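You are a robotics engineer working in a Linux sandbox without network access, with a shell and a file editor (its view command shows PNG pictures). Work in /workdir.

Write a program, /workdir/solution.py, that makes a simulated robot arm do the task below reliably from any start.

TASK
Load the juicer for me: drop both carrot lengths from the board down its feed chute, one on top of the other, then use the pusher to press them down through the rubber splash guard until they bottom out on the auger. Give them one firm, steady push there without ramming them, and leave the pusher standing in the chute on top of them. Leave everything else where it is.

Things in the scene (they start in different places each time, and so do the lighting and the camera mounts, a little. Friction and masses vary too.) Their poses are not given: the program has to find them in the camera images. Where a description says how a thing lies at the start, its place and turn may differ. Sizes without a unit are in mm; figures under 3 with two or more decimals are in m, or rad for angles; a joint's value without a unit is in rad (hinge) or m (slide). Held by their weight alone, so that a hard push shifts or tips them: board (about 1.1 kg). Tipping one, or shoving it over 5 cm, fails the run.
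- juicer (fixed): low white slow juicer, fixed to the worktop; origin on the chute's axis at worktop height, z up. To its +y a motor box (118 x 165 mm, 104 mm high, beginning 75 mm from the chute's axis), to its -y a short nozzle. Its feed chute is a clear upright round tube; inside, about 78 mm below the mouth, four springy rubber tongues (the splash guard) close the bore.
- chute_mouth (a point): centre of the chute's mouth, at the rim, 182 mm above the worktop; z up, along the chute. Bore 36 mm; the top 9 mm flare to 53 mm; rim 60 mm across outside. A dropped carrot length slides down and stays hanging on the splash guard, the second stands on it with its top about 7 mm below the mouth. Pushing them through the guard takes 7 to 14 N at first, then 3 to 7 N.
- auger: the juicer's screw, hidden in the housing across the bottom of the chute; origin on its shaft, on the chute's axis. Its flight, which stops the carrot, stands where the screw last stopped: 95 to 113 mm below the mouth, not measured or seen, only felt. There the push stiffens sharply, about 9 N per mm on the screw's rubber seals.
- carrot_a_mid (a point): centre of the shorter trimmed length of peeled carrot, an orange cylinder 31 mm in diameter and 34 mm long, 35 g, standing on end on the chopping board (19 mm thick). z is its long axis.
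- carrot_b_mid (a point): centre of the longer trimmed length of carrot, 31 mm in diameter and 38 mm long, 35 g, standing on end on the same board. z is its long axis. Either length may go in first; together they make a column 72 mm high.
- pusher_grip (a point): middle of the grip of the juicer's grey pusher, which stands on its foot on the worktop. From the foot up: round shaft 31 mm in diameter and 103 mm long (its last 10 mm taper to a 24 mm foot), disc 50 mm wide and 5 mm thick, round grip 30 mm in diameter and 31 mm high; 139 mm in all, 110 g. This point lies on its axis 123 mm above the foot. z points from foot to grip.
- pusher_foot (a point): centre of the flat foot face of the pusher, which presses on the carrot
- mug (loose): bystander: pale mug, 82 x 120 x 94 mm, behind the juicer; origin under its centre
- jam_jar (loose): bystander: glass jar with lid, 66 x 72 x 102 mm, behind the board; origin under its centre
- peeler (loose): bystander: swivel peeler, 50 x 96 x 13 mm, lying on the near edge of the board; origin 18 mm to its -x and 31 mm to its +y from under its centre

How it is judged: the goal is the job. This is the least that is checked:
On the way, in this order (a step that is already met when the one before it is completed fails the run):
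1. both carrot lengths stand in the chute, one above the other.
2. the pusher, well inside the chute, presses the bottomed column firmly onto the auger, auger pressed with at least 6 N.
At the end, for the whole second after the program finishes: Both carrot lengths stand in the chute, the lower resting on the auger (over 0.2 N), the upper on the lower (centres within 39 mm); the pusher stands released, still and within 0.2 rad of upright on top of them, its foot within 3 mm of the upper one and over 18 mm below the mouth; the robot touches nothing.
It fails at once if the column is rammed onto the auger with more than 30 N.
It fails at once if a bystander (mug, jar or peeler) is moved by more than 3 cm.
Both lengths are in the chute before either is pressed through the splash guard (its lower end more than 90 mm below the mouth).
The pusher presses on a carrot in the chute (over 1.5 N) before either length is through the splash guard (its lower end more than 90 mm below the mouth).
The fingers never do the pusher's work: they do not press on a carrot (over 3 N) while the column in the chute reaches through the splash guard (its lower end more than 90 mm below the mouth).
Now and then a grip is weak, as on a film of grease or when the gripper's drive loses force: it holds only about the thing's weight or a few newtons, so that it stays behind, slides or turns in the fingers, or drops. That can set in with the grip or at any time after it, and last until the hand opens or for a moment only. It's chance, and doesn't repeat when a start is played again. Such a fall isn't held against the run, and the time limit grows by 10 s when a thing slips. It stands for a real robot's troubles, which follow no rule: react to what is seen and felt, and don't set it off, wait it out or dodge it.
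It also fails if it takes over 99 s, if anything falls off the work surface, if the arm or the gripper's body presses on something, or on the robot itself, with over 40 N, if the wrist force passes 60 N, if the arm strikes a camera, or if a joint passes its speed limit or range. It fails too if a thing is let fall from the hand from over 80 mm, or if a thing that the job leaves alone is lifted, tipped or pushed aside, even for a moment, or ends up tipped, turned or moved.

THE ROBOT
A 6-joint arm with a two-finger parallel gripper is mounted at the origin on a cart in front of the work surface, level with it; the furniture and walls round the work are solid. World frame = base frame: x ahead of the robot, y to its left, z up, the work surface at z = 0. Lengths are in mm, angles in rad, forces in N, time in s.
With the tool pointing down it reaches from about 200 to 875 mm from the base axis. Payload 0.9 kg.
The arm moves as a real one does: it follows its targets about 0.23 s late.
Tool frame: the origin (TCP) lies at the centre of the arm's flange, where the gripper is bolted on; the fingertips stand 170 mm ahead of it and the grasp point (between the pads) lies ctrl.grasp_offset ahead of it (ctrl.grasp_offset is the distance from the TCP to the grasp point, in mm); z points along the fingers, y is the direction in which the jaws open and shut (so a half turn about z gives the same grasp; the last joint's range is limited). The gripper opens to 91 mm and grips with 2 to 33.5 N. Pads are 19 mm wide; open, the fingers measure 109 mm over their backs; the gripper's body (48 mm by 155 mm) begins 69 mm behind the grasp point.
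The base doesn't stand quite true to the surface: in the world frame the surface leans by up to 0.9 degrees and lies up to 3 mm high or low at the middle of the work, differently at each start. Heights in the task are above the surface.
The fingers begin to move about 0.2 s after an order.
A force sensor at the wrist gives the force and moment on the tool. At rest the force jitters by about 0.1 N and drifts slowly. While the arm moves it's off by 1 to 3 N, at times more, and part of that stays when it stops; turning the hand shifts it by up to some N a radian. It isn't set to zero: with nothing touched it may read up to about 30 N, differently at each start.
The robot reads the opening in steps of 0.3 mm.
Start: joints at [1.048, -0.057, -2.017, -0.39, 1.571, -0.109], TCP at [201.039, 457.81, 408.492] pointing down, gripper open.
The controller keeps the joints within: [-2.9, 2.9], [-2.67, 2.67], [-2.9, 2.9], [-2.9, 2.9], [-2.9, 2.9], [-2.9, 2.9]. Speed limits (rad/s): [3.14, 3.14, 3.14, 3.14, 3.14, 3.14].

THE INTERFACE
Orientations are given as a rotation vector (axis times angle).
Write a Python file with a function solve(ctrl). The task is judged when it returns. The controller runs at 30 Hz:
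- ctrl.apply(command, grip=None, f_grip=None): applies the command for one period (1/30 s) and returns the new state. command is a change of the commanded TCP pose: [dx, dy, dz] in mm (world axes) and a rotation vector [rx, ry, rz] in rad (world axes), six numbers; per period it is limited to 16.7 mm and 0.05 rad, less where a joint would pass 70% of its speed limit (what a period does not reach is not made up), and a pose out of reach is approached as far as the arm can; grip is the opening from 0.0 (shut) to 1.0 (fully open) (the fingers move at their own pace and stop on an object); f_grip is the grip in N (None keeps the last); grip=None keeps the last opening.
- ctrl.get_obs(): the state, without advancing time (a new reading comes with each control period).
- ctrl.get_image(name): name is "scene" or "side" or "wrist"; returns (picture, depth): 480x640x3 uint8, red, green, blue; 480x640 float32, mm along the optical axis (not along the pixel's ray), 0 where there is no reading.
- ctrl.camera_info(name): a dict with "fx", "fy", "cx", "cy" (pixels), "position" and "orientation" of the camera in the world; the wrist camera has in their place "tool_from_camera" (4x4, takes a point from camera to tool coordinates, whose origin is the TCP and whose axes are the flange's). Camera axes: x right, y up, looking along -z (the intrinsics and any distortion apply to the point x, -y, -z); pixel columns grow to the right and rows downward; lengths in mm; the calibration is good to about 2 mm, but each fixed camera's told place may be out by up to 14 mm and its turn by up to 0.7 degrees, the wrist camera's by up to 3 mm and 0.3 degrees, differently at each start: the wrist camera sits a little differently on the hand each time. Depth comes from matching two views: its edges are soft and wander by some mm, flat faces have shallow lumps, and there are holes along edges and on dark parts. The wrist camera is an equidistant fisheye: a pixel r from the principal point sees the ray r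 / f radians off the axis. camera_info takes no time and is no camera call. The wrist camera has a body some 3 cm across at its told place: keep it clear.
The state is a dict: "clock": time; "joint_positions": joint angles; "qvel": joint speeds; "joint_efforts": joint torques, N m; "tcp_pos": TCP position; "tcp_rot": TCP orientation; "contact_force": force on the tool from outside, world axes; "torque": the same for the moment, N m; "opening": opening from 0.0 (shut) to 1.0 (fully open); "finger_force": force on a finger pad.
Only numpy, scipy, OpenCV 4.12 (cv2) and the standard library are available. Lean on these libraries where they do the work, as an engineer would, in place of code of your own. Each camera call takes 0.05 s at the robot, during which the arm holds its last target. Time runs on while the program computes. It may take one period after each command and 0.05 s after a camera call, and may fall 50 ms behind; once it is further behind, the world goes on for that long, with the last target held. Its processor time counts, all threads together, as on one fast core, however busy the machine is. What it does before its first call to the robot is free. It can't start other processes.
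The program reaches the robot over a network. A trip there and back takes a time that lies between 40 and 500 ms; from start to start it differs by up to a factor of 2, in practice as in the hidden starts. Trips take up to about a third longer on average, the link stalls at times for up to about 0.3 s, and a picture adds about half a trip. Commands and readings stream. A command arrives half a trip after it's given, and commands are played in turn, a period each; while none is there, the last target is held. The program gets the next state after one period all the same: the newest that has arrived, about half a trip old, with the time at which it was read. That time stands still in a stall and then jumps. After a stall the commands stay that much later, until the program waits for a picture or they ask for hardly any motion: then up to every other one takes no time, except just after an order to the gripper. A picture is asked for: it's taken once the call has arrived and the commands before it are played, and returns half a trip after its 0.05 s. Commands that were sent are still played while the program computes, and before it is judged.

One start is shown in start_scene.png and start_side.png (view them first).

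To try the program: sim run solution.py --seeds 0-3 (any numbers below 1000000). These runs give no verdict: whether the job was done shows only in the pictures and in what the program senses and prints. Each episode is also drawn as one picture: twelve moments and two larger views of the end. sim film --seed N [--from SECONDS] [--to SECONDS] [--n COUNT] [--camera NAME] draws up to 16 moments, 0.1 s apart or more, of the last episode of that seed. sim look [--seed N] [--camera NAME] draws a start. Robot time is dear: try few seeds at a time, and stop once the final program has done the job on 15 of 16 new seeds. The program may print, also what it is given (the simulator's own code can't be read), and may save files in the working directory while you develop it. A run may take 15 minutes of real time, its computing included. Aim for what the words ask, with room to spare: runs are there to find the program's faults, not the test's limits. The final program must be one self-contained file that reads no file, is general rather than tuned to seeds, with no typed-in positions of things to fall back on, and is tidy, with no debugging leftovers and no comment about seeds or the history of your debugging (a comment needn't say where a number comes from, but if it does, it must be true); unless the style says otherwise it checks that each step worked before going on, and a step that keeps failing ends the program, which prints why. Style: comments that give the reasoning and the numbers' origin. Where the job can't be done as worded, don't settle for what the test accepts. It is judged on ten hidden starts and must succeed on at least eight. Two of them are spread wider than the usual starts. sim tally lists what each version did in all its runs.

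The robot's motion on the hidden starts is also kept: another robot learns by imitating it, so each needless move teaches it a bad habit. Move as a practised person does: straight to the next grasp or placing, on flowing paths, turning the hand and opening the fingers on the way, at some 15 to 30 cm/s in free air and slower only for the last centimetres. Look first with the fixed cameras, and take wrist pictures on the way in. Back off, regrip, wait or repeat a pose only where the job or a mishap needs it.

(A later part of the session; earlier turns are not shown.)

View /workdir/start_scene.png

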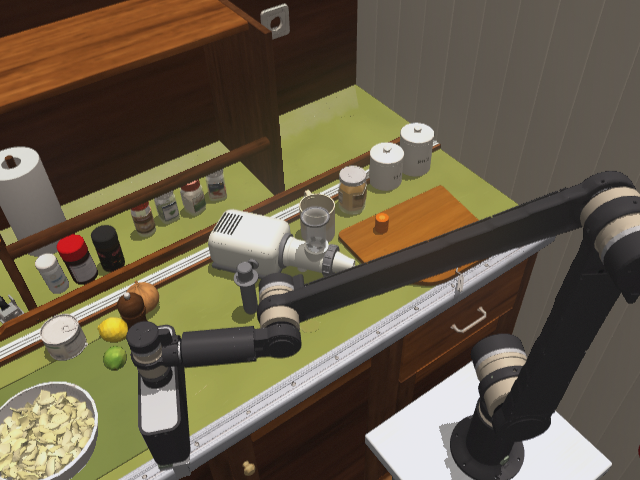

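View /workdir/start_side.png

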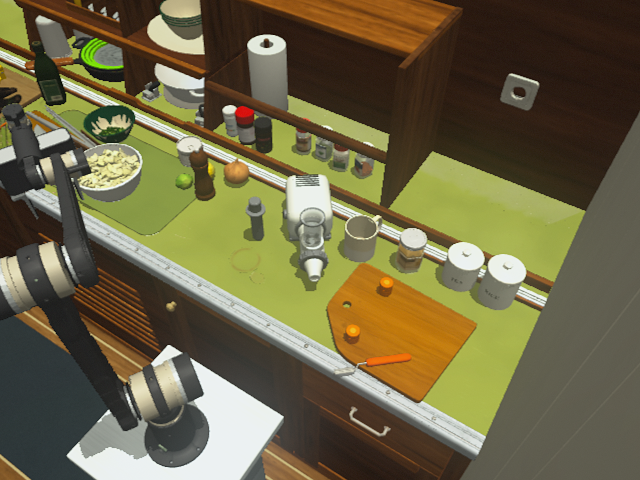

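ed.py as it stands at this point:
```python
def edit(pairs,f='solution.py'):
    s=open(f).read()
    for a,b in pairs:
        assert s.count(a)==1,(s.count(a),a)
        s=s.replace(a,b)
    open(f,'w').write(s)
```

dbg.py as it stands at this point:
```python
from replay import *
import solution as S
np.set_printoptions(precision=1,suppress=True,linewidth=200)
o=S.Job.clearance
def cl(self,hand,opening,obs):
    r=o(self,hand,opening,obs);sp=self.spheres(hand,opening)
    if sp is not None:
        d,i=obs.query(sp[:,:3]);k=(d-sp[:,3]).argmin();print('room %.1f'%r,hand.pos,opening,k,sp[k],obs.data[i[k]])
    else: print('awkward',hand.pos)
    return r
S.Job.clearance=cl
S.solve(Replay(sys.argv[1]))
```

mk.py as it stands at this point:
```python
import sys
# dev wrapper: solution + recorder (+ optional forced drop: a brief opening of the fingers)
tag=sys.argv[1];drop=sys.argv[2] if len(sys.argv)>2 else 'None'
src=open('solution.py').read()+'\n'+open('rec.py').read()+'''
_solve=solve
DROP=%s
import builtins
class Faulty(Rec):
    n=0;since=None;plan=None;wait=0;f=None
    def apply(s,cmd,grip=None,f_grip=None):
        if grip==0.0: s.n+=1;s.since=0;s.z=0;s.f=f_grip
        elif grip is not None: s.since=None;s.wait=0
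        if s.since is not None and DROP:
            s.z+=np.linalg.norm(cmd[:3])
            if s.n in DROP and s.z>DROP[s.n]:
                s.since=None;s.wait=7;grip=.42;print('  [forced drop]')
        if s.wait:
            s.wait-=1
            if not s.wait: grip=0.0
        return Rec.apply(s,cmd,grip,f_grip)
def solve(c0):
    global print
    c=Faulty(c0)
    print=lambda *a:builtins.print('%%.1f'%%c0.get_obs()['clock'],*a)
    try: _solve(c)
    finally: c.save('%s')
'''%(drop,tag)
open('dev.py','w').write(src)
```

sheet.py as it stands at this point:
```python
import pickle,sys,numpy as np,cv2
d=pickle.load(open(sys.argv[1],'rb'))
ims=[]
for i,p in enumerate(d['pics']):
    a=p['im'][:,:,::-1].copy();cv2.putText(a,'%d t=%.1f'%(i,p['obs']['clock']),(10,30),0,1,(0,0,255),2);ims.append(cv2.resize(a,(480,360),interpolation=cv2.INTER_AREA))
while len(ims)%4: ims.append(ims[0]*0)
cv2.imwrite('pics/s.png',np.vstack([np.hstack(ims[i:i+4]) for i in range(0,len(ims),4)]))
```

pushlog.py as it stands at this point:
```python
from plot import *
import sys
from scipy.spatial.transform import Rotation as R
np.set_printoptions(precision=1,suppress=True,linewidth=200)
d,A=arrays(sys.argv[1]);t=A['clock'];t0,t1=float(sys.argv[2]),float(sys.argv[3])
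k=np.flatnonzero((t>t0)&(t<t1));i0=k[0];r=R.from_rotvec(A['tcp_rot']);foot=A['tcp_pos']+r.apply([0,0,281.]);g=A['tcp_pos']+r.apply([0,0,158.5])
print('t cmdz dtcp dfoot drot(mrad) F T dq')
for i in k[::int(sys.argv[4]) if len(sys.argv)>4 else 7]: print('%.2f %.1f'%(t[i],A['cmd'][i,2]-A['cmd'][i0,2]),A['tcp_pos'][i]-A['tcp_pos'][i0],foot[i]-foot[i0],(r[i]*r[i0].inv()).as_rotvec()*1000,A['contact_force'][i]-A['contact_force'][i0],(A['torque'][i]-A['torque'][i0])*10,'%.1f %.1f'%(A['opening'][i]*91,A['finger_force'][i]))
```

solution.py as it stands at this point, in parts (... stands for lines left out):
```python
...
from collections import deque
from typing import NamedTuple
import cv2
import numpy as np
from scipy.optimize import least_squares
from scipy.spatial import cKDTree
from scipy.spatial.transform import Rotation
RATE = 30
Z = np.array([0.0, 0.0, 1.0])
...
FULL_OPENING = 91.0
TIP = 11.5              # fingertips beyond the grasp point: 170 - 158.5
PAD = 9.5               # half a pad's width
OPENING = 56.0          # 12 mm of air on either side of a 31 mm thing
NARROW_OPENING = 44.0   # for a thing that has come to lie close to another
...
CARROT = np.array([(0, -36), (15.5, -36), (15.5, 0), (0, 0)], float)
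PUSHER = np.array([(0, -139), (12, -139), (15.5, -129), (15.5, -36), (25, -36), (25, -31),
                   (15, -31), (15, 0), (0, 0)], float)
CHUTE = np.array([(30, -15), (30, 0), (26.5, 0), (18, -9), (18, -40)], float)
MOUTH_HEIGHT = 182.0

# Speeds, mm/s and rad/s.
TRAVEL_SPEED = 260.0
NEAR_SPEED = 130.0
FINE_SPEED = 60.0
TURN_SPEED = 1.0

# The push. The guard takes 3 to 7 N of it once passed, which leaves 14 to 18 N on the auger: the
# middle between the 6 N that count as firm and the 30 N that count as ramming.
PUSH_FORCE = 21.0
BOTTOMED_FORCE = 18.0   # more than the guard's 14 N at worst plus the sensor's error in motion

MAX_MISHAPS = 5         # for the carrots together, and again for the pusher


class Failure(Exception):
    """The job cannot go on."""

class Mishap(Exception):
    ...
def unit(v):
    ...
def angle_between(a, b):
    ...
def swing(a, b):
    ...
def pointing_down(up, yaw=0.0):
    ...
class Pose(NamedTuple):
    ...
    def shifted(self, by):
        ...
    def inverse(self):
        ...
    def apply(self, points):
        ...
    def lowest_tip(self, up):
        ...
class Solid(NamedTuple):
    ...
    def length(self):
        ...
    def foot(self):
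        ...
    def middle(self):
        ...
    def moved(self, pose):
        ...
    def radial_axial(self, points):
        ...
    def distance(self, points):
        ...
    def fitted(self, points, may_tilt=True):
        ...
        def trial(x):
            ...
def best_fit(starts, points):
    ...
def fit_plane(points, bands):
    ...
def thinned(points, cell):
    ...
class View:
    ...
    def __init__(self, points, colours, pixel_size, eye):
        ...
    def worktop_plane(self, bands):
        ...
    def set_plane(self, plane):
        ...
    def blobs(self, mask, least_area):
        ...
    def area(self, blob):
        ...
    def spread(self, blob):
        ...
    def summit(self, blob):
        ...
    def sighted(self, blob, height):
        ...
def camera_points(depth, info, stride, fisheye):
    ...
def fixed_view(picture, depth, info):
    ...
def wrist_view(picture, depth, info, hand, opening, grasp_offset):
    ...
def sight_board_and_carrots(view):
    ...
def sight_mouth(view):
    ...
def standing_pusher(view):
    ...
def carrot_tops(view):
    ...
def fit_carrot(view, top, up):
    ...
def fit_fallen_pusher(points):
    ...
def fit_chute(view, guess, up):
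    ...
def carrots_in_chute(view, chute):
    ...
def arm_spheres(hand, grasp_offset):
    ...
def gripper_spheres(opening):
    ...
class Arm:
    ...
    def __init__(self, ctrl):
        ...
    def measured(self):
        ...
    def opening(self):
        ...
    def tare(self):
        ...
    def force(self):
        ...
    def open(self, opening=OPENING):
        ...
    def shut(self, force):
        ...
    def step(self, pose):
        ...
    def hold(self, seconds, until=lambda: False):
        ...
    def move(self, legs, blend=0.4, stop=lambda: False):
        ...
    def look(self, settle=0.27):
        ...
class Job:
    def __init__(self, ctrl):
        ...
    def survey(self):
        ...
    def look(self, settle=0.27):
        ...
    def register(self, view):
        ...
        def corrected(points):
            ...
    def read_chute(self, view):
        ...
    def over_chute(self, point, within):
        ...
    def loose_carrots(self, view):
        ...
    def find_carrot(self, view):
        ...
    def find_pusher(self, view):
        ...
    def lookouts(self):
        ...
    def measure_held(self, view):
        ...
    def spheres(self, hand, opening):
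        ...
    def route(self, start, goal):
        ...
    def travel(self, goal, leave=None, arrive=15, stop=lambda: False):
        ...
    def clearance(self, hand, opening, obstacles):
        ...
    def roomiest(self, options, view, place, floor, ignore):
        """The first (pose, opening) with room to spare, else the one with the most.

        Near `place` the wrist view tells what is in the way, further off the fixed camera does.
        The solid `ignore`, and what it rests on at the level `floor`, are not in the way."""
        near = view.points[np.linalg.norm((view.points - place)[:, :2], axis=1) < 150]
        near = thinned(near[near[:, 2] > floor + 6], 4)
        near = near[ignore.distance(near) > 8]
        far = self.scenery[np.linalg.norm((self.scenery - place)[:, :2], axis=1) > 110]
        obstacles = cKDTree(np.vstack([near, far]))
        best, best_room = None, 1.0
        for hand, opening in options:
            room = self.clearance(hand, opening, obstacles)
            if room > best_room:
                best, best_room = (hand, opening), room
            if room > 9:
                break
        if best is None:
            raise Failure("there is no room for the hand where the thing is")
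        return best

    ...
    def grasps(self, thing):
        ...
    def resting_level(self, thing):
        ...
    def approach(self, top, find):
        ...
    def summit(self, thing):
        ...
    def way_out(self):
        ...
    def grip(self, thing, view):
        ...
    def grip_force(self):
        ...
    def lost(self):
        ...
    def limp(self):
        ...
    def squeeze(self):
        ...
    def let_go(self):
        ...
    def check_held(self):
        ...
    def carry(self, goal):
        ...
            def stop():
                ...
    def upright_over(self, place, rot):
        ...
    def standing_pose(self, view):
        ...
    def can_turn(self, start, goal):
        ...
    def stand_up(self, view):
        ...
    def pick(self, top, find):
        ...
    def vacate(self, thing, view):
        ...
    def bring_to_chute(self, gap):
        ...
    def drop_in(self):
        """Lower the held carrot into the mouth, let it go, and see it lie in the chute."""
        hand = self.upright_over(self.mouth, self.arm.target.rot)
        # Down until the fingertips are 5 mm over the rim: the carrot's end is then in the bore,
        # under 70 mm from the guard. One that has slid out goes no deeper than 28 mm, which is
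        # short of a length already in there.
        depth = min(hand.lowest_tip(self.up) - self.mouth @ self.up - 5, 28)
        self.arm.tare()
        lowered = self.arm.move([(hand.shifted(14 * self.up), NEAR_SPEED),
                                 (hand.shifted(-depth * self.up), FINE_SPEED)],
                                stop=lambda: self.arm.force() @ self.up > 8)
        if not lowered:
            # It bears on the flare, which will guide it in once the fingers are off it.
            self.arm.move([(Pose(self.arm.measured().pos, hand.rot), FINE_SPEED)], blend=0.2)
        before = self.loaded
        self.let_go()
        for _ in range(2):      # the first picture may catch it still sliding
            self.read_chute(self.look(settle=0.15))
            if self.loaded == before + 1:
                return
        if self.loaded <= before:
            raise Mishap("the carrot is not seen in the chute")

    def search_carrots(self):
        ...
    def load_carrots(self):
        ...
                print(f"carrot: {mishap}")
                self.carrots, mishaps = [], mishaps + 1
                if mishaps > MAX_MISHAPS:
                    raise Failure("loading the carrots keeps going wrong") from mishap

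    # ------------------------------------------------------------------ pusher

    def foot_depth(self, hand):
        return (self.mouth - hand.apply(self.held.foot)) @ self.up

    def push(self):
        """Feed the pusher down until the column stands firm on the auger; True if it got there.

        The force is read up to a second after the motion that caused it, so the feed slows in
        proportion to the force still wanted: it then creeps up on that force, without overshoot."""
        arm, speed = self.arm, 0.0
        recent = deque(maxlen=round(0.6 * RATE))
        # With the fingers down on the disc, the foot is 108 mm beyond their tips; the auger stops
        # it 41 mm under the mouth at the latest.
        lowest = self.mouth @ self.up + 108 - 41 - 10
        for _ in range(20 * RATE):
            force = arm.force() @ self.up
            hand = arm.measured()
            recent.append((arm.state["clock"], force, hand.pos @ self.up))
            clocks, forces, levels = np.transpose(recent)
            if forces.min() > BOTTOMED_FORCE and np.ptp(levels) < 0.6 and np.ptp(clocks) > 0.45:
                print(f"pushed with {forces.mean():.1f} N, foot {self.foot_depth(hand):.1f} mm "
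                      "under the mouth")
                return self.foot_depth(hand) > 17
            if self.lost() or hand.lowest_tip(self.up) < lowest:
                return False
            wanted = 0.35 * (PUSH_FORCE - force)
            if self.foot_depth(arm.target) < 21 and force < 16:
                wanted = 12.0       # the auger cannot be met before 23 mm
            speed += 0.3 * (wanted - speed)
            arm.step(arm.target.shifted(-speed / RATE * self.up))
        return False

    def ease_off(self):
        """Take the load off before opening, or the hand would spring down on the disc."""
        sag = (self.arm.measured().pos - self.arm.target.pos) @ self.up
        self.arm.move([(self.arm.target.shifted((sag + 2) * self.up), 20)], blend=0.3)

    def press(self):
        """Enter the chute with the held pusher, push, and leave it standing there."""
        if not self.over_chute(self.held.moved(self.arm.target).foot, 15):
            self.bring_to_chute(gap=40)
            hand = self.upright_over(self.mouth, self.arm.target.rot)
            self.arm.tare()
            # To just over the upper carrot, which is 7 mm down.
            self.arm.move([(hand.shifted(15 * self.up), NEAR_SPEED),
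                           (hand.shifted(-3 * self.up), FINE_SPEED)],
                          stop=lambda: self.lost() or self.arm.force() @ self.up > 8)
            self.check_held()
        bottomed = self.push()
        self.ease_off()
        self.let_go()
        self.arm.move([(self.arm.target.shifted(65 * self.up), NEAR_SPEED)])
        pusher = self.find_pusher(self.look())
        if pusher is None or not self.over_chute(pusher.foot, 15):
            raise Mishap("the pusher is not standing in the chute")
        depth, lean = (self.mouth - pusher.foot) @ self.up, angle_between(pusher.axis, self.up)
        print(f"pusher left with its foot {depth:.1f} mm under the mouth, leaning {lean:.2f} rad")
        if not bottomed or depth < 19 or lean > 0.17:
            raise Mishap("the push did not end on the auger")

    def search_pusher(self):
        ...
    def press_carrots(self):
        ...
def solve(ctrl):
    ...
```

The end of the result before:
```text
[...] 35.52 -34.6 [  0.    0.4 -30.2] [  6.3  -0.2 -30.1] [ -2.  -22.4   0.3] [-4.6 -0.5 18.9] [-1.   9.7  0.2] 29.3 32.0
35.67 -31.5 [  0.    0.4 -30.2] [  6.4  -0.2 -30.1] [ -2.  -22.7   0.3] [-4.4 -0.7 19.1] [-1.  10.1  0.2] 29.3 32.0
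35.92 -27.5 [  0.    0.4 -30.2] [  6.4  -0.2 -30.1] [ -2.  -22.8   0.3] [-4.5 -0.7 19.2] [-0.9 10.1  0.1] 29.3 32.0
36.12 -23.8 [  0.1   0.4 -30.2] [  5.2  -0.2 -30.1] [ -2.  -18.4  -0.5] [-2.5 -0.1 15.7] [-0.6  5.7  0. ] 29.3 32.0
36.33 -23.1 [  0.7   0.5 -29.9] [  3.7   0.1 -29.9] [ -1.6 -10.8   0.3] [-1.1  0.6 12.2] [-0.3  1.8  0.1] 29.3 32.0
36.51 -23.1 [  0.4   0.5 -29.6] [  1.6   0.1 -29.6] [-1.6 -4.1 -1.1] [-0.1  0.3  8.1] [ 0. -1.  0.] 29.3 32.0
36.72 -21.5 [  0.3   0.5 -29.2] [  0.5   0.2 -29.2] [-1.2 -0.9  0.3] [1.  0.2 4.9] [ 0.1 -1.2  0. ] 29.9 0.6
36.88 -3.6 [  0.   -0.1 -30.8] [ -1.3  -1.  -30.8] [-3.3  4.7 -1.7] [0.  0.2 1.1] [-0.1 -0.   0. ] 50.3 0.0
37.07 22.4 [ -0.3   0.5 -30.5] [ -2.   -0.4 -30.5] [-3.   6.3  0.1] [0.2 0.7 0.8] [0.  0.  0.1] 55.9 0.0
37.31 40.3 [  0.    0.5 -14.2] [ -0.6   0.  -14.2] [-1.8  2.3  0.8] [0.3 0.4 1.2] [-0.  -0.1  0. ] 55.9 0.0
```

```bash
cd /workdir; python3 - <<'E'
from ed import edit
s=open('solution.py').read()
a=s.index('    def push(self):');b=s.index('    def press(self):')
s=s[:a]+'''    def push(self):
        """Feed the pusher down until the column stands firm on the auger, hold it there, and take
        the load off again. True if it ended on the auger.

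        The force is read some 0.5 s after the command that caused it. But the arm gives (arm and
        auger together measured 1.5 N/mm), and the feed slows as the force grows, so the force
        rises only a few newtons after the feed has stopped."""
        arm, line, speed, tilt = self.arm, self.arm.target, 0.0, 0.0
        across = unit(np.cross(Z, line.pos))
        recent = deque(maxlen=round(0.6 * RATE))
        # With the fingers down on the disc the foot is 108 mm beyond their tips, and the auger
        # stops it 41 mm under the mouth at the latest; 10 mm more are allowed.
        lowest = self.mouth @ self.up + 108 - 41 - 10
        bottomed = False
        for _ in range(15 * RATE):
            force, hand = arm.force() @ self.up, arm.measured()
            recent.append((arm.state["clock"], force, hand.pos @ self.up))
            clocks, forces, levels = np.transpose(recent)
            if forces.min() > BOTTOMED_FORCE and np.ptp(levels) < 0.7 and np.ptp(clocks) > 0.45:
                depth = (self.mouth - hand.apply(self.held.foot)) @ self.up
                print(f"pushed with {forces.mean():.1f} N, foot {depth:.1f} mm under the mouth")
                bottomed = depth > 17   # the auger stops it at 23 mm or more; higher up, it jams
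                break
            if self.lost() or hand.lowest_tip(self.up) < lowest:
                break
            # Should the readings stall, 16 mm of lead on the last one cannot make over about 30 N.
            feeding = force < PUSH_FORCE and (hand.pos - line.pos) @ self.up < 16
            wanted = min(12.0, 0.55 * (PUSH_FORCE + 4 - force)) if feeding else 0.0
            speed += 0.3 * (wanted - speed)
            line = line.shifted(-speed / RATE * self.up)
            # The load bends the wrist outwards (measured: 1.2 mrad/N), which would rub the pusher
            # on the bore. Bend it back, about the flange.
            tilt += 0.2 * (0.0011 * max(force, 0) - tilt)
            flange = line.apply(-self.ctrl.grasp_offset * Z)
            bend = Rotation.from_rotvec(tilt * across)
            arm.step(Pose(flange + bend.apply(line.pos - flange), bend * line.rot))
        # Unload before opening, or the hand would spring down onto the disc.
        sag = (arm.measured().pos - line.pos) @ self.up
        arm.move([(line.shifted((sag + 2) * self.up), 30)], blend=0.3)
        return bottomed

'''+s[b:]
open('solution.py','w').write(s)
edit([
('''    def foot_depth(self, hand):
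        return (self.mouth - hand.apply(self.held.foot)) @ self.up

''',''),
('''        self.ease_off()
''',''),
('''# The push. The guard takes 3 to 7 N of it once passed, which leaves 14 to 18 N on the auger: the
# middle between the 6 N that count as firm and the 30 N that count as ramming.
PUSH_FORCE = 21.0
BOTTOMED_FORCE = 18.0   # more than the guard's 14 N at worst plus the sensor's error in motion
''','''# The feed stops at PUSH_FORCE and the push ends near 21 N. The guard, once passed, takes 3 to 7 N
# of that, which leaves 14 to 18 N on the auger: midway between firm (6 N) and ramming (30 N).
PUSH_FORCE = 19.0
BOTTOMED_FORCE = 17.5   # more than the guard's 14 N at worst plus the sensor's 3 N of error
'''),
('''        near = near[ignore.distance(near) > 8]
''','''        # Depth trails off behind edges, both the solid's and the fingers' own.
        own = np.abs(self.arm.target.inverse().apply(near) - [0, 0, -60]) < [45, 90, 60 + TIP + 20]
        near = near[(ignore.distance(near) > 12) & ~own.all(axis=1)]
'''),
('self.read_chute(self.look(settle=0.15))','self.read_chute(self.look(settle=0.1))'),
])
E
python3 dbg.py data/b_220794321.pkl 2>&1| head -4;python3 dbg.py data/b_220807586.pkl 2>&1| head -4; python3 mk.py c; sim run dev.py --seeds 3-6
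```

```text
room 25.7 [ 464.8 -162.    48.2] 56.0 2 [ 459.7 -129.5   41.4    5.5] [ 439.9 -149.3   27.7]
room 13.3 [ 528.3 -305.1   42.4] 56.0 10 [ 523.1 -337.5   35.4    5.5] [ 506.  -344.2   31.5]
Traceback (most recent call last):
  File "/workdir/dbg.py", line 12, in <module>
room 25.4 [ 461.6 -202.8   45.4] 56.0 10 [ 456.5 -235.2   38.     5.5] [ 428.3 -241.2   26.9]
room 12.6 [ 542.6 -361.5   47.9] 56.0 4 [ 537.7 -329.1   59.4    5.5] [ 523.  -318.6   60.7]
room 35.4 [516.5 157.7 129.7] 56.0 10 [511.5 125.3 122.2   5.5] [502.3 134.5  83.4]
Traceback (most recent call last):
seed 3: ran (35.27 s, 0.2 s of it while the program computed)
  peaks (forces smoothed over 0.04 s; joint_speed as a share of its limit): {'wrist_N': 18.8, 'joint_speed': 0.24}
  printed:
    31.4 pushed with 18.8 N, foot 42.0 mm under the mouth
    33.9 pusher left with its foot 39.5 mm under the mouth, leaning 0.03 rad
    33.9 done: both carrots are down on the auger, with the pusher standing on them
    33.9 saved /workdir/data/c_221003275.pkl
seed 4: ran (35.12 s, 0.1 s of it while the program computed)
  peaks (forces smoothed over 0.04 s; joint_speed as a share of its limit): {'wrist_N': 18.22, 'joint_speed': 0.21}
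  printed:
    31.1 pushed with 18.4 N, foot 32.6 mm under the mouth
    33.7 pusher left with its foot 30.0 mm under the mouth, leaning 0.03 rad
    33.7 done: both carrots are down on the auger, with the pusher standing on them
    33.7 saved /workdir/data/c_221005728.pkl
seed 5: ran (36.42 s, 0.14 s of it while the program computed)
  peaks (forces smoothed over 0.04 s; joint_speed as a share of its limit): {'wrist_N': 18.92, 'joint_speed': 0.22}
  printed:
    32.4 pushed with 18.6 N, foot 42.4 mm under the mouth
    35.0 pusher left with its foot 39.4 mm under the mouth, leaning 0.04 rad
    35.0 done: both carrots are down on the auger, with the pusher standing on them
    35.0 saved /workdir/data/c_221022702.pkl
seed 6: ran (35.57 s, 0.21 s of it while the program computed)
  peaks (forces smoothed over 0.04 s; joint_speed as a share of its limit): {'wrist_N': 18.37, 'joint_speed': 0.21}
  printed:
    31.6 pushed with 18.5 N, foot 37.8 mm under the mouth
    34.1 pusher left with its foot 35.3 mm under the mouth, leaning 0.01 rad
    34.1 done: both carrots are down on the auger, with the pusher standing on them
    34.2 saved /workdir/data/c_221006259.pkl
seed 3 drawn, picture: /workdir/pics/film_17_3.png
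seed 4 drawn, picture: /workdir/pics/film_17_4.png
seed 5 drawn, picture: /workdir/pics/film_17_5.png
seed 6 drawn, picture: /workdir/pics/film_17_6.png
4 run
```

```bash
cd /workdir; python3 plot.py data/c_221003275.pkl; python3 sheet.py data/c_221005728.pkl; python3 pushlog.py data/c_221003275.pkl 25.5 33.5 6
```

View /workdir/pics/p.png

View /workdir/pics/s.png

```text
t cmdz dtcp dfoot drot(mrad) F T dq
25.52 0.0 [0. 0. 0.] [0. 0. 0.] [0. 0. 0.] [0. 0. 0.] [0. 0. 0.] 29.3 32.0
25.72 -2.1 [ 0.1 -0.  -4.9] [ 0.2 -0.  -4.9] [-0.1 -0.6  0. ] [ 0.1 -0.2  0.5] [-0.1 -0.  -0. ] 29.3 32.0
25.92 -4.5 [ 0.1 -0.  -7.1] [ 0.3 -0.  -7.1] [-0.1 -0.9  0. ] [0.1 0.1 0.5] [-0.  -0.1 -0. ] 29.3 32.0
26.12 -6.9 [ 0.1 -0.  -9.4] [ 0.3 -0.  -9.4] [-0.1 -0.7  0. ] [-0.   0.4  0.1] [0.  0.  0.1] 29.3 32.0
26.32 -9.3 [  0.2  -0.  -10.8] [  1.1  -0.1 -10.8] [-0.3 -3.   0. ] [-0.1  0.1  2.7] [0.3 1.3 0.1] 29.3 32.0
26.52 -11.6 [  0.3   0.2 -12.4] [  1.7   0.  -12.3] [-0.6 -5.   0.3] [-0.8  0.1  5.2] [-0.   2.2 -0. ] 29.3 32.0
26.71 -13.6 [  0.4   0.2 -13.9] [  2.   -0.  -13.9] [-0.7 -5.7 -0.5] [-0.4  0.1  7.7] [0.2 2.3 0.1] 29.3 32.0
26.91 -15.4 [  0.5   0.2 -15.3] [  2.1   0.  -15.3] [-0.6 -5.5 -1.7] [-0.6 -0.   8.8] [ 0.2  2.3 -0. ] 29.3 32.0
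27.10 -17.0 [  0.6   0.2 -16.9] [  1.7   0.  -16.8] [-0.6 -4.  -1.8] [-0.7  0.1  8.9] [0.1 2.  0. ] 29.3 32.0
27.32 -18.7 [  0.6   0.2 -19.3] [  0.9   0.1 -19.3] [-0.6 -0.9  0.7] [-0.5 -0.1  7.5] [-0.1  0.7 -0. ] 29.3 32.0
27.51 -20.5 [  0.4  -0.1 -23.6] [ -1.4   0.1 -23.6] [ 0.6  6.4 -1.6] [0.3 0.1 3.5] [-0.  -1.5  0.1] 29.3 32.0
27.72 -22.7 [  0.4  -0.1 -25.8] [ -1.5   0.2 -25.8] [ 0.9  6.8 -0.7] [ 0.4 -0.4  4. ] [-0.1 -1.4  0.1] 29.3 32.0
27.92 -24.8 [  0.3   0.1 -28.1] [ -1.2   0.2 -28.1] [0.5 5.3 0.7] [ 0.5 -0.   3.3] [-0.1 -0.9  0.1] 29.3 32.0
28.12 -27.0 [  0.4   0.3 -30.2] [ -0.8   0.2 -30.3] [-0.2  4.1  0.4] [ 0.2 -0.5  2.7] [ 0.  -1.   0.1] 29.3 32.0
28.32 -29.3 [  0.4   0.3 -32.3] [ -0.6   0.2 -32.3] [-0.4  3.5  0.2] [ 0.2 -0.1  3.1] [-0.1 -0.5  0.1] 29.3 32.0
28.49 -31.5 [  0.4   0.3 -34.1] [ -0.4   0.2 -34.1] [-0.4  2.9 -0.1] [0.1 0.3 3.1] [ 0.  -0.5  0. ] 29.3 32.0
28.73 -33.7 [  0.5   0.4 -36.7] [ -0.3   0.2 -36.7] [-0.5  2.8 -0.8] [0.  0.2 3.3] [-0.  -0.4  0. ] 29.3 32.0
28.90 -36.0 [  0.5   0.4 -38.6] [ -0.3   0.2 -38.6] [-0.5  2.7 -1.1] [0.3 0.3 3. ] [ 0.  -0.2  0.2] 29.3 32.0
29.12 -38.2 [  0.5   0.4 -41.1] [ -0.2   0.3 -41.1] [-0.6  2.5 -0.6] [-0.1  0.   3.3] [ 0.1 -0.2  0.1] 29.3 32.0
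29.32 -40.5 [  0.6   0.4 -43.2] [  0.1   0.2 -43.2] [-0.6  1.8 -0.4] [-0.5 -0.   4.3] [-0.1  0.3 -0.1] 29.3 32.0
29.52 -42.6 [  0.9   0.4 -43.5] [  1.6   0.2 -43.5] [-0.9 -2.7 -0.6] [-0.8  0.1  8.1] [0.2 2.4 0.1] 29.3 32.0
29.68 -44.3 [  1.1   0.5 -43.8] [  2.7   0.1 -43.8] [-1.2 -5.7 -0.7] [-1.   0.3 10.6] [0.4 3.4 0. ] 29.3 32.0
29.90 -45.8 [  1.3   0.6 -44.2] [  3.5   0.2 -44.2] [-1.4 -7.7 -0.4] [-1.5  0.1 13.4] [0.3 4.6 0.1] 29.3 32.0
30.12 -46.9 [  1.6   0.6 -44.4] [  4.    0.1 -44.4] [-1.6 -8.5 -0.3] [-1.7  0.2 16.1] [0.4 5.2 0.1] 29.3 32.0
30.32 -47.8 [  1.4   0.7 -44.6] [  3.7   0.2 -44.6] [-2.  -8.4  0. ] [-1.7 -0.2 16.1] [ 0.4  4.7 -0. ] 29.3 32.0
30.52 -48.6 [  1.1   0.8 -44.6] [  3.6   0.2 -44.6] [-2.4 -8.7  0.3] [-1.7  0.1 16.3] [ 0.5  4.7 -0. ] 29.3 32.0
30.72 -49.4 [  1.3   1.  -44.7] [  4.1   0.2 -44.7] [-2.8 -9.9  0.7] [-2.1  0.2 17.5] [ 0.5  5.3 -0.1] 29.3 32.0
30.89 -50.1 [  1.4   1.  -44.8] [  4.4   0.2 -44.7] [ -3.  -10.9   0.9] [-2.   0.1 18.6] [ 0.5  5.7 -0.1] 29.3 32.0
31.11 -50.6 [  1.5   1.1 -45. ] [  4.6   0.2 -45. ] [ -3.2 -11.4   1.1] [-2.1  0.3 19.5] [ 0.5  5.9 -0.1] 29.3 32.0
31.32 -50.9 [  1.6   1.2 -45.1] [  4.9   0.2 -45. ] [ -3.4 -11.7   1.3] [-2.4 -0.  20. ] [ 0.5  6.2 -0.1] 29.3 32.0
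31.52 -50.6 [  1.7   1.2 -45.1] [  5.    0.3 -45. ] [ -3.5 -11.6   1.4] [-2.3  0.2 20. ] [ 0.5  6.3 -0.1] 29.3 32.0
31.72 -46.0 [  1.8   1.3 -45.1] [  5.    0.3 -45. ] [ -3.6 -11.6   1.5] [-2.4  0.1 19.9] [ 0.5  6.4 -0.2] 29.3 32.0
31.93 -40.1 [  1.7   1.3 -45.1] [  4.7   0.3 -45. ] [ -3.5 -10.7   1.5] [-2.2  0.2 19.4] [ 0.4  5.8 -0.2] 29.3 32.0
32.12 -36.5 [  1.3   1.  -44.9] [  2.9   0.2 -44.8] [-2.6 -5.7  0.7] [-1.5  0.1 15.2] [ 0.1  3.7 -0. ] 29.3 32.0
32.33 -36.5 [  1.1   0.7 -44.3] [  1.7   0.3 -44.3] [-1.4 -2.2  0.1] [-1.2 -0.5  8.7] [-0.4  2.7  0.1] 29.3 32.0
32.51 -36.4 [  0.8   0.7 -44. ] [  1.1   0.3 -44. ] [-1.3 -1.  -0.2] [-1.3 -0.4  7.1] [-0.9  2.  -0. ] 29.3 32.0
32.73 -28.3 [  0.5   1.1 -45.3] [ -0.5   1.2 -45.3] [0.4 3.4 1.1] [ 0.1 -0.1  1.4] [ 0.  -0.1  0. ] 52.0 0.0
32.92 -4.0 [  0.3   0.9 -43.6] [ -1.    1.1 -43.6] [0.5 4.8 1. ] [ 0.1 -0.2  1.1] [-0.  -0.  -0.1] 55.9 0.0
33.12 20.4 [  0.5   0.5 -29.5] [  0.    0.5 -29.5] [0.1 1.6 0.4] [-0.3  0.2  1.5] [ 0.1 -0.   0.1] 55.9 0.0
33.32 28.5 [ 0.4  0.  -6.5] [ 0.5 -0.  -6.5] [-0.2 -0.5  0.1] [-0.  -1.1  2.2] [ 0.1 -0.1  0. ] 55.9 0.0
```

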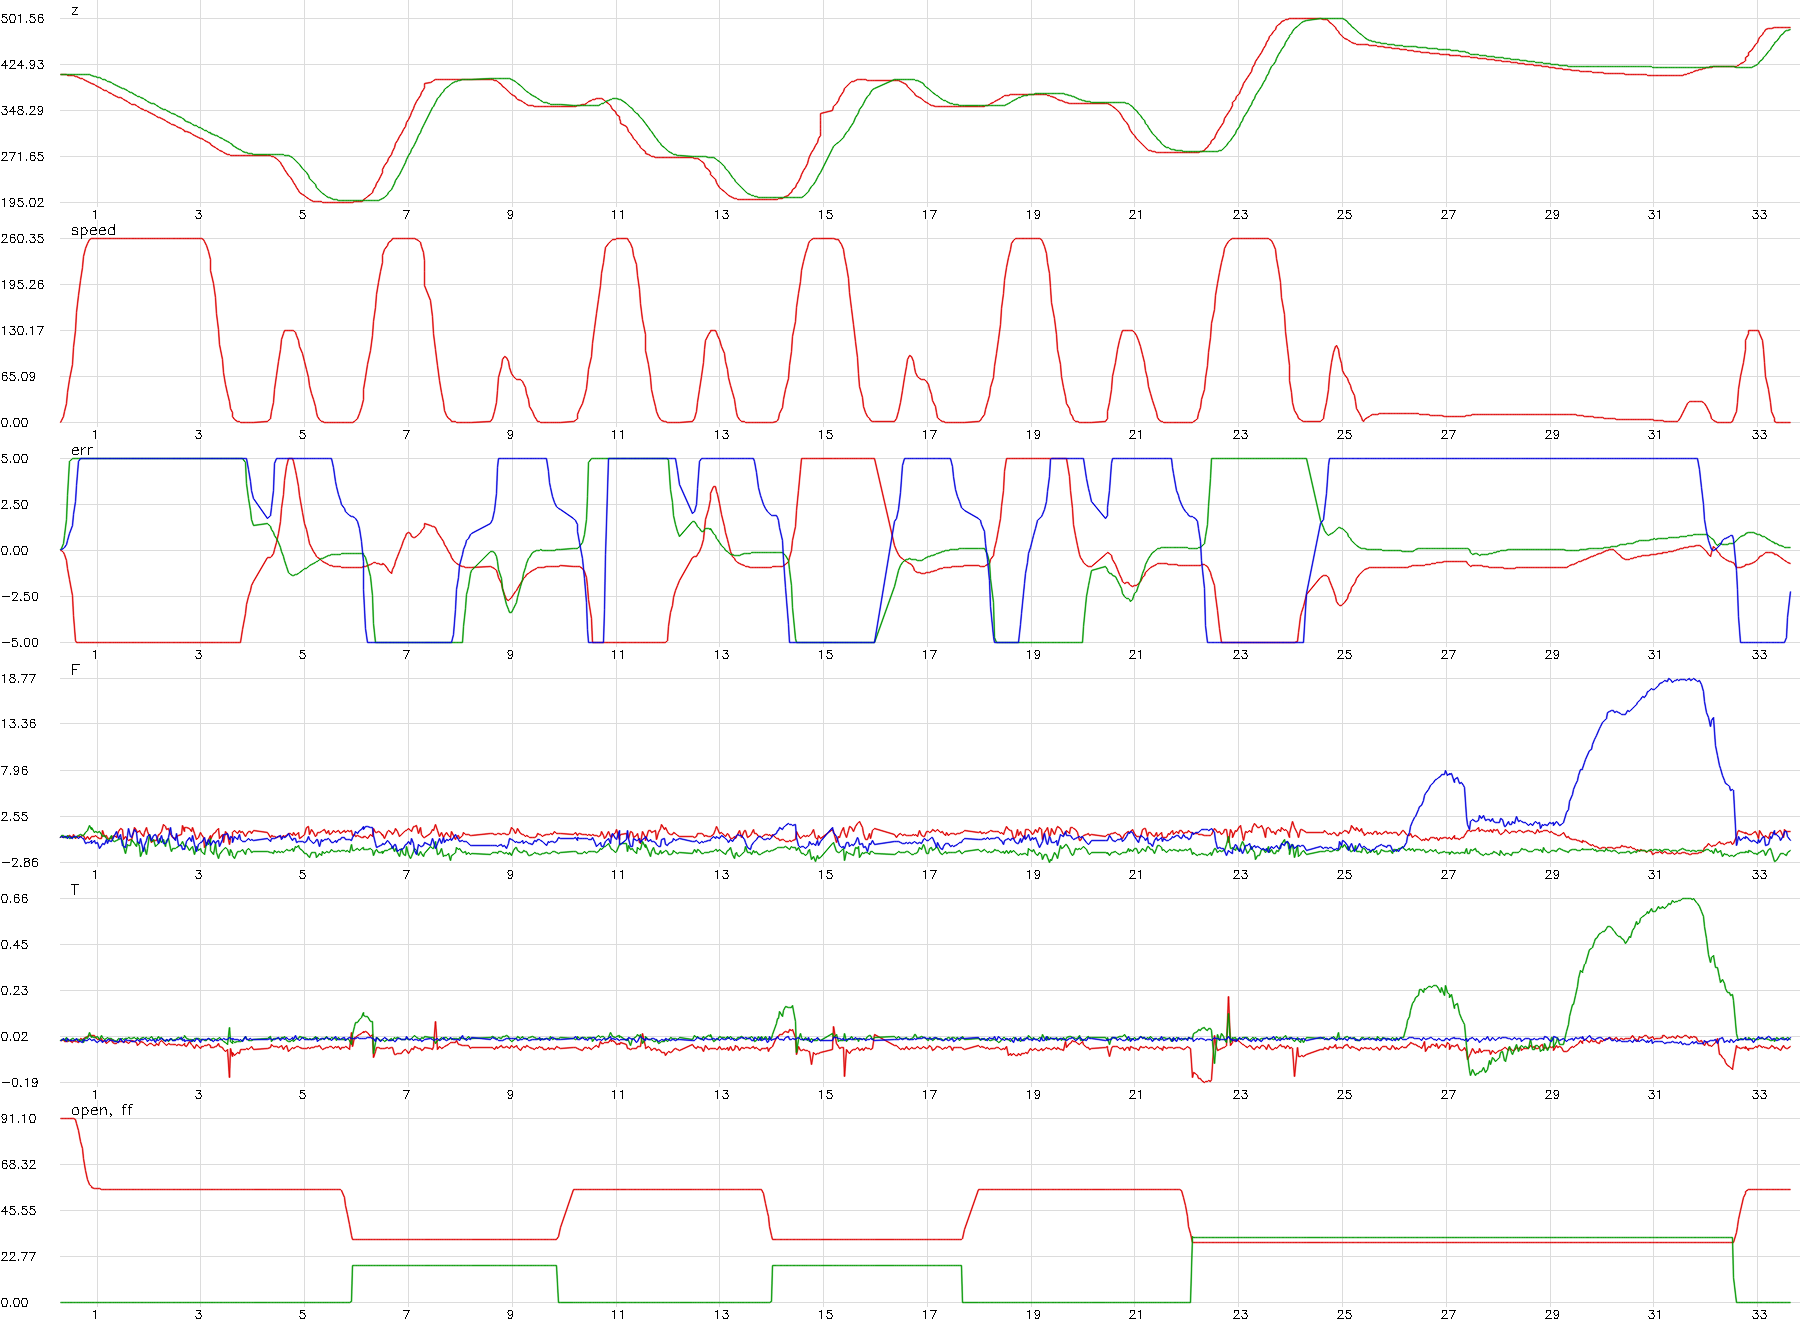

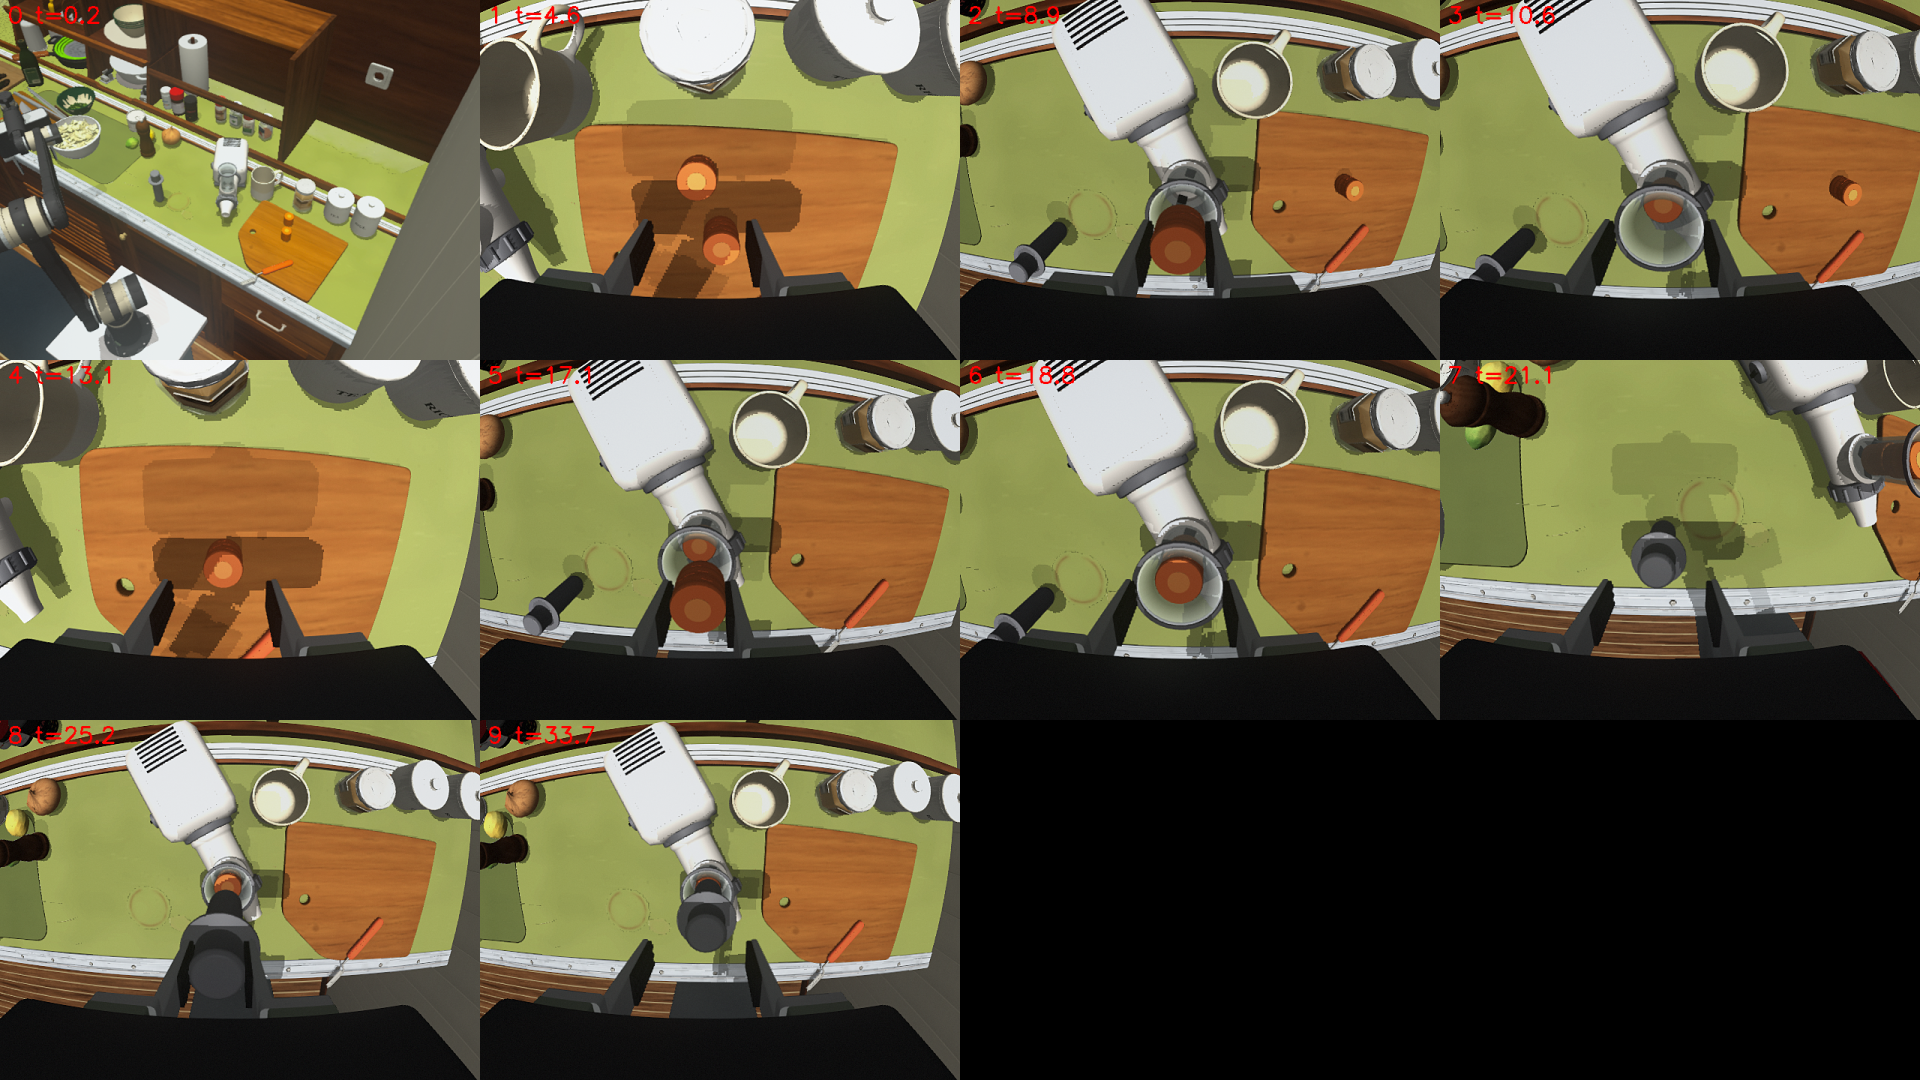

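```bash
cd /workdir; python3 - <<'E'
from ed import edit
edit([
('''        # Unload before opening, or the hand would spring down onto the disc.
        sag = (arm.measured().pos - line.pos) @ self.up
        arm.move([(line.shifted((sag + 2) * self.up), 30)], blend=0.3)
''','''        # Unload before opening, or the hand would spring down onto the disc and the auger's seals
        # would flick the column up, to hang in the guard.
        sag = (arm.measured().pos - line.pos) @ self.up
        arm.move([(line.shifted((sag + 3) * self.up), 30)], blend=0.3)
        arm.hold(0.7, until=lambda: arm.force() @ self.up < 6)
'''),
])
E
python3 mk.py d "{1:130}"; sim run dev.py --seeds 7-9
```

```text
seed 7: ran (13.42 s, 0.34 s of it while the program computed)
  peaks (forces smoothed over 0.04 s; joint_speed as a share of its limit): {'wrist_N': 1.79, 'joint_speed': 0.21}
  printed:
    7.2   [forced drop]
    8.6 carrot: the thing slipped out of the fingers
    12.0 stopped: there is no room for the hand where the thing is
    12.0 saved /workdir/data/d_221087061.pkl
seed 8: stopped at 27.52 s: the force at the wrist passed 60 N (27.52 s, 0.23 s of it while the program computed)
  peaks (forces smoothed over 0.04 s; joint_speed as a share of its limit): {'wrist_N': 63.49, 'joint_speed': 0.25}
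  printed:
    7.2   [forced drop]
    8.6 carrot: the thing slipped out of the fingers
    22.3 carrot: the thing is not where it was expected
seed 9: stopped at 10.47 s: the force at the wrist passed 60 N (10.47 s, 0.08 s of it while the program computed)
  peaks (forces smoothed over 0.04 s; joint_speed as a share of its limit): {'wrist_N': 60.16, 'joint_speed': 0.23}
  printed:
    6.8   [forced drop]
    8.1 carrot: the thing slipped out of the fingers
seed 7 drawn, picture: /workdir/pics/film_20_7.png
seed 8 drawn, picture: /workdir/pics/film_20_8.png
seed 9 drawn, picture: /workdir/pics/film_20_9.png
3 run
```

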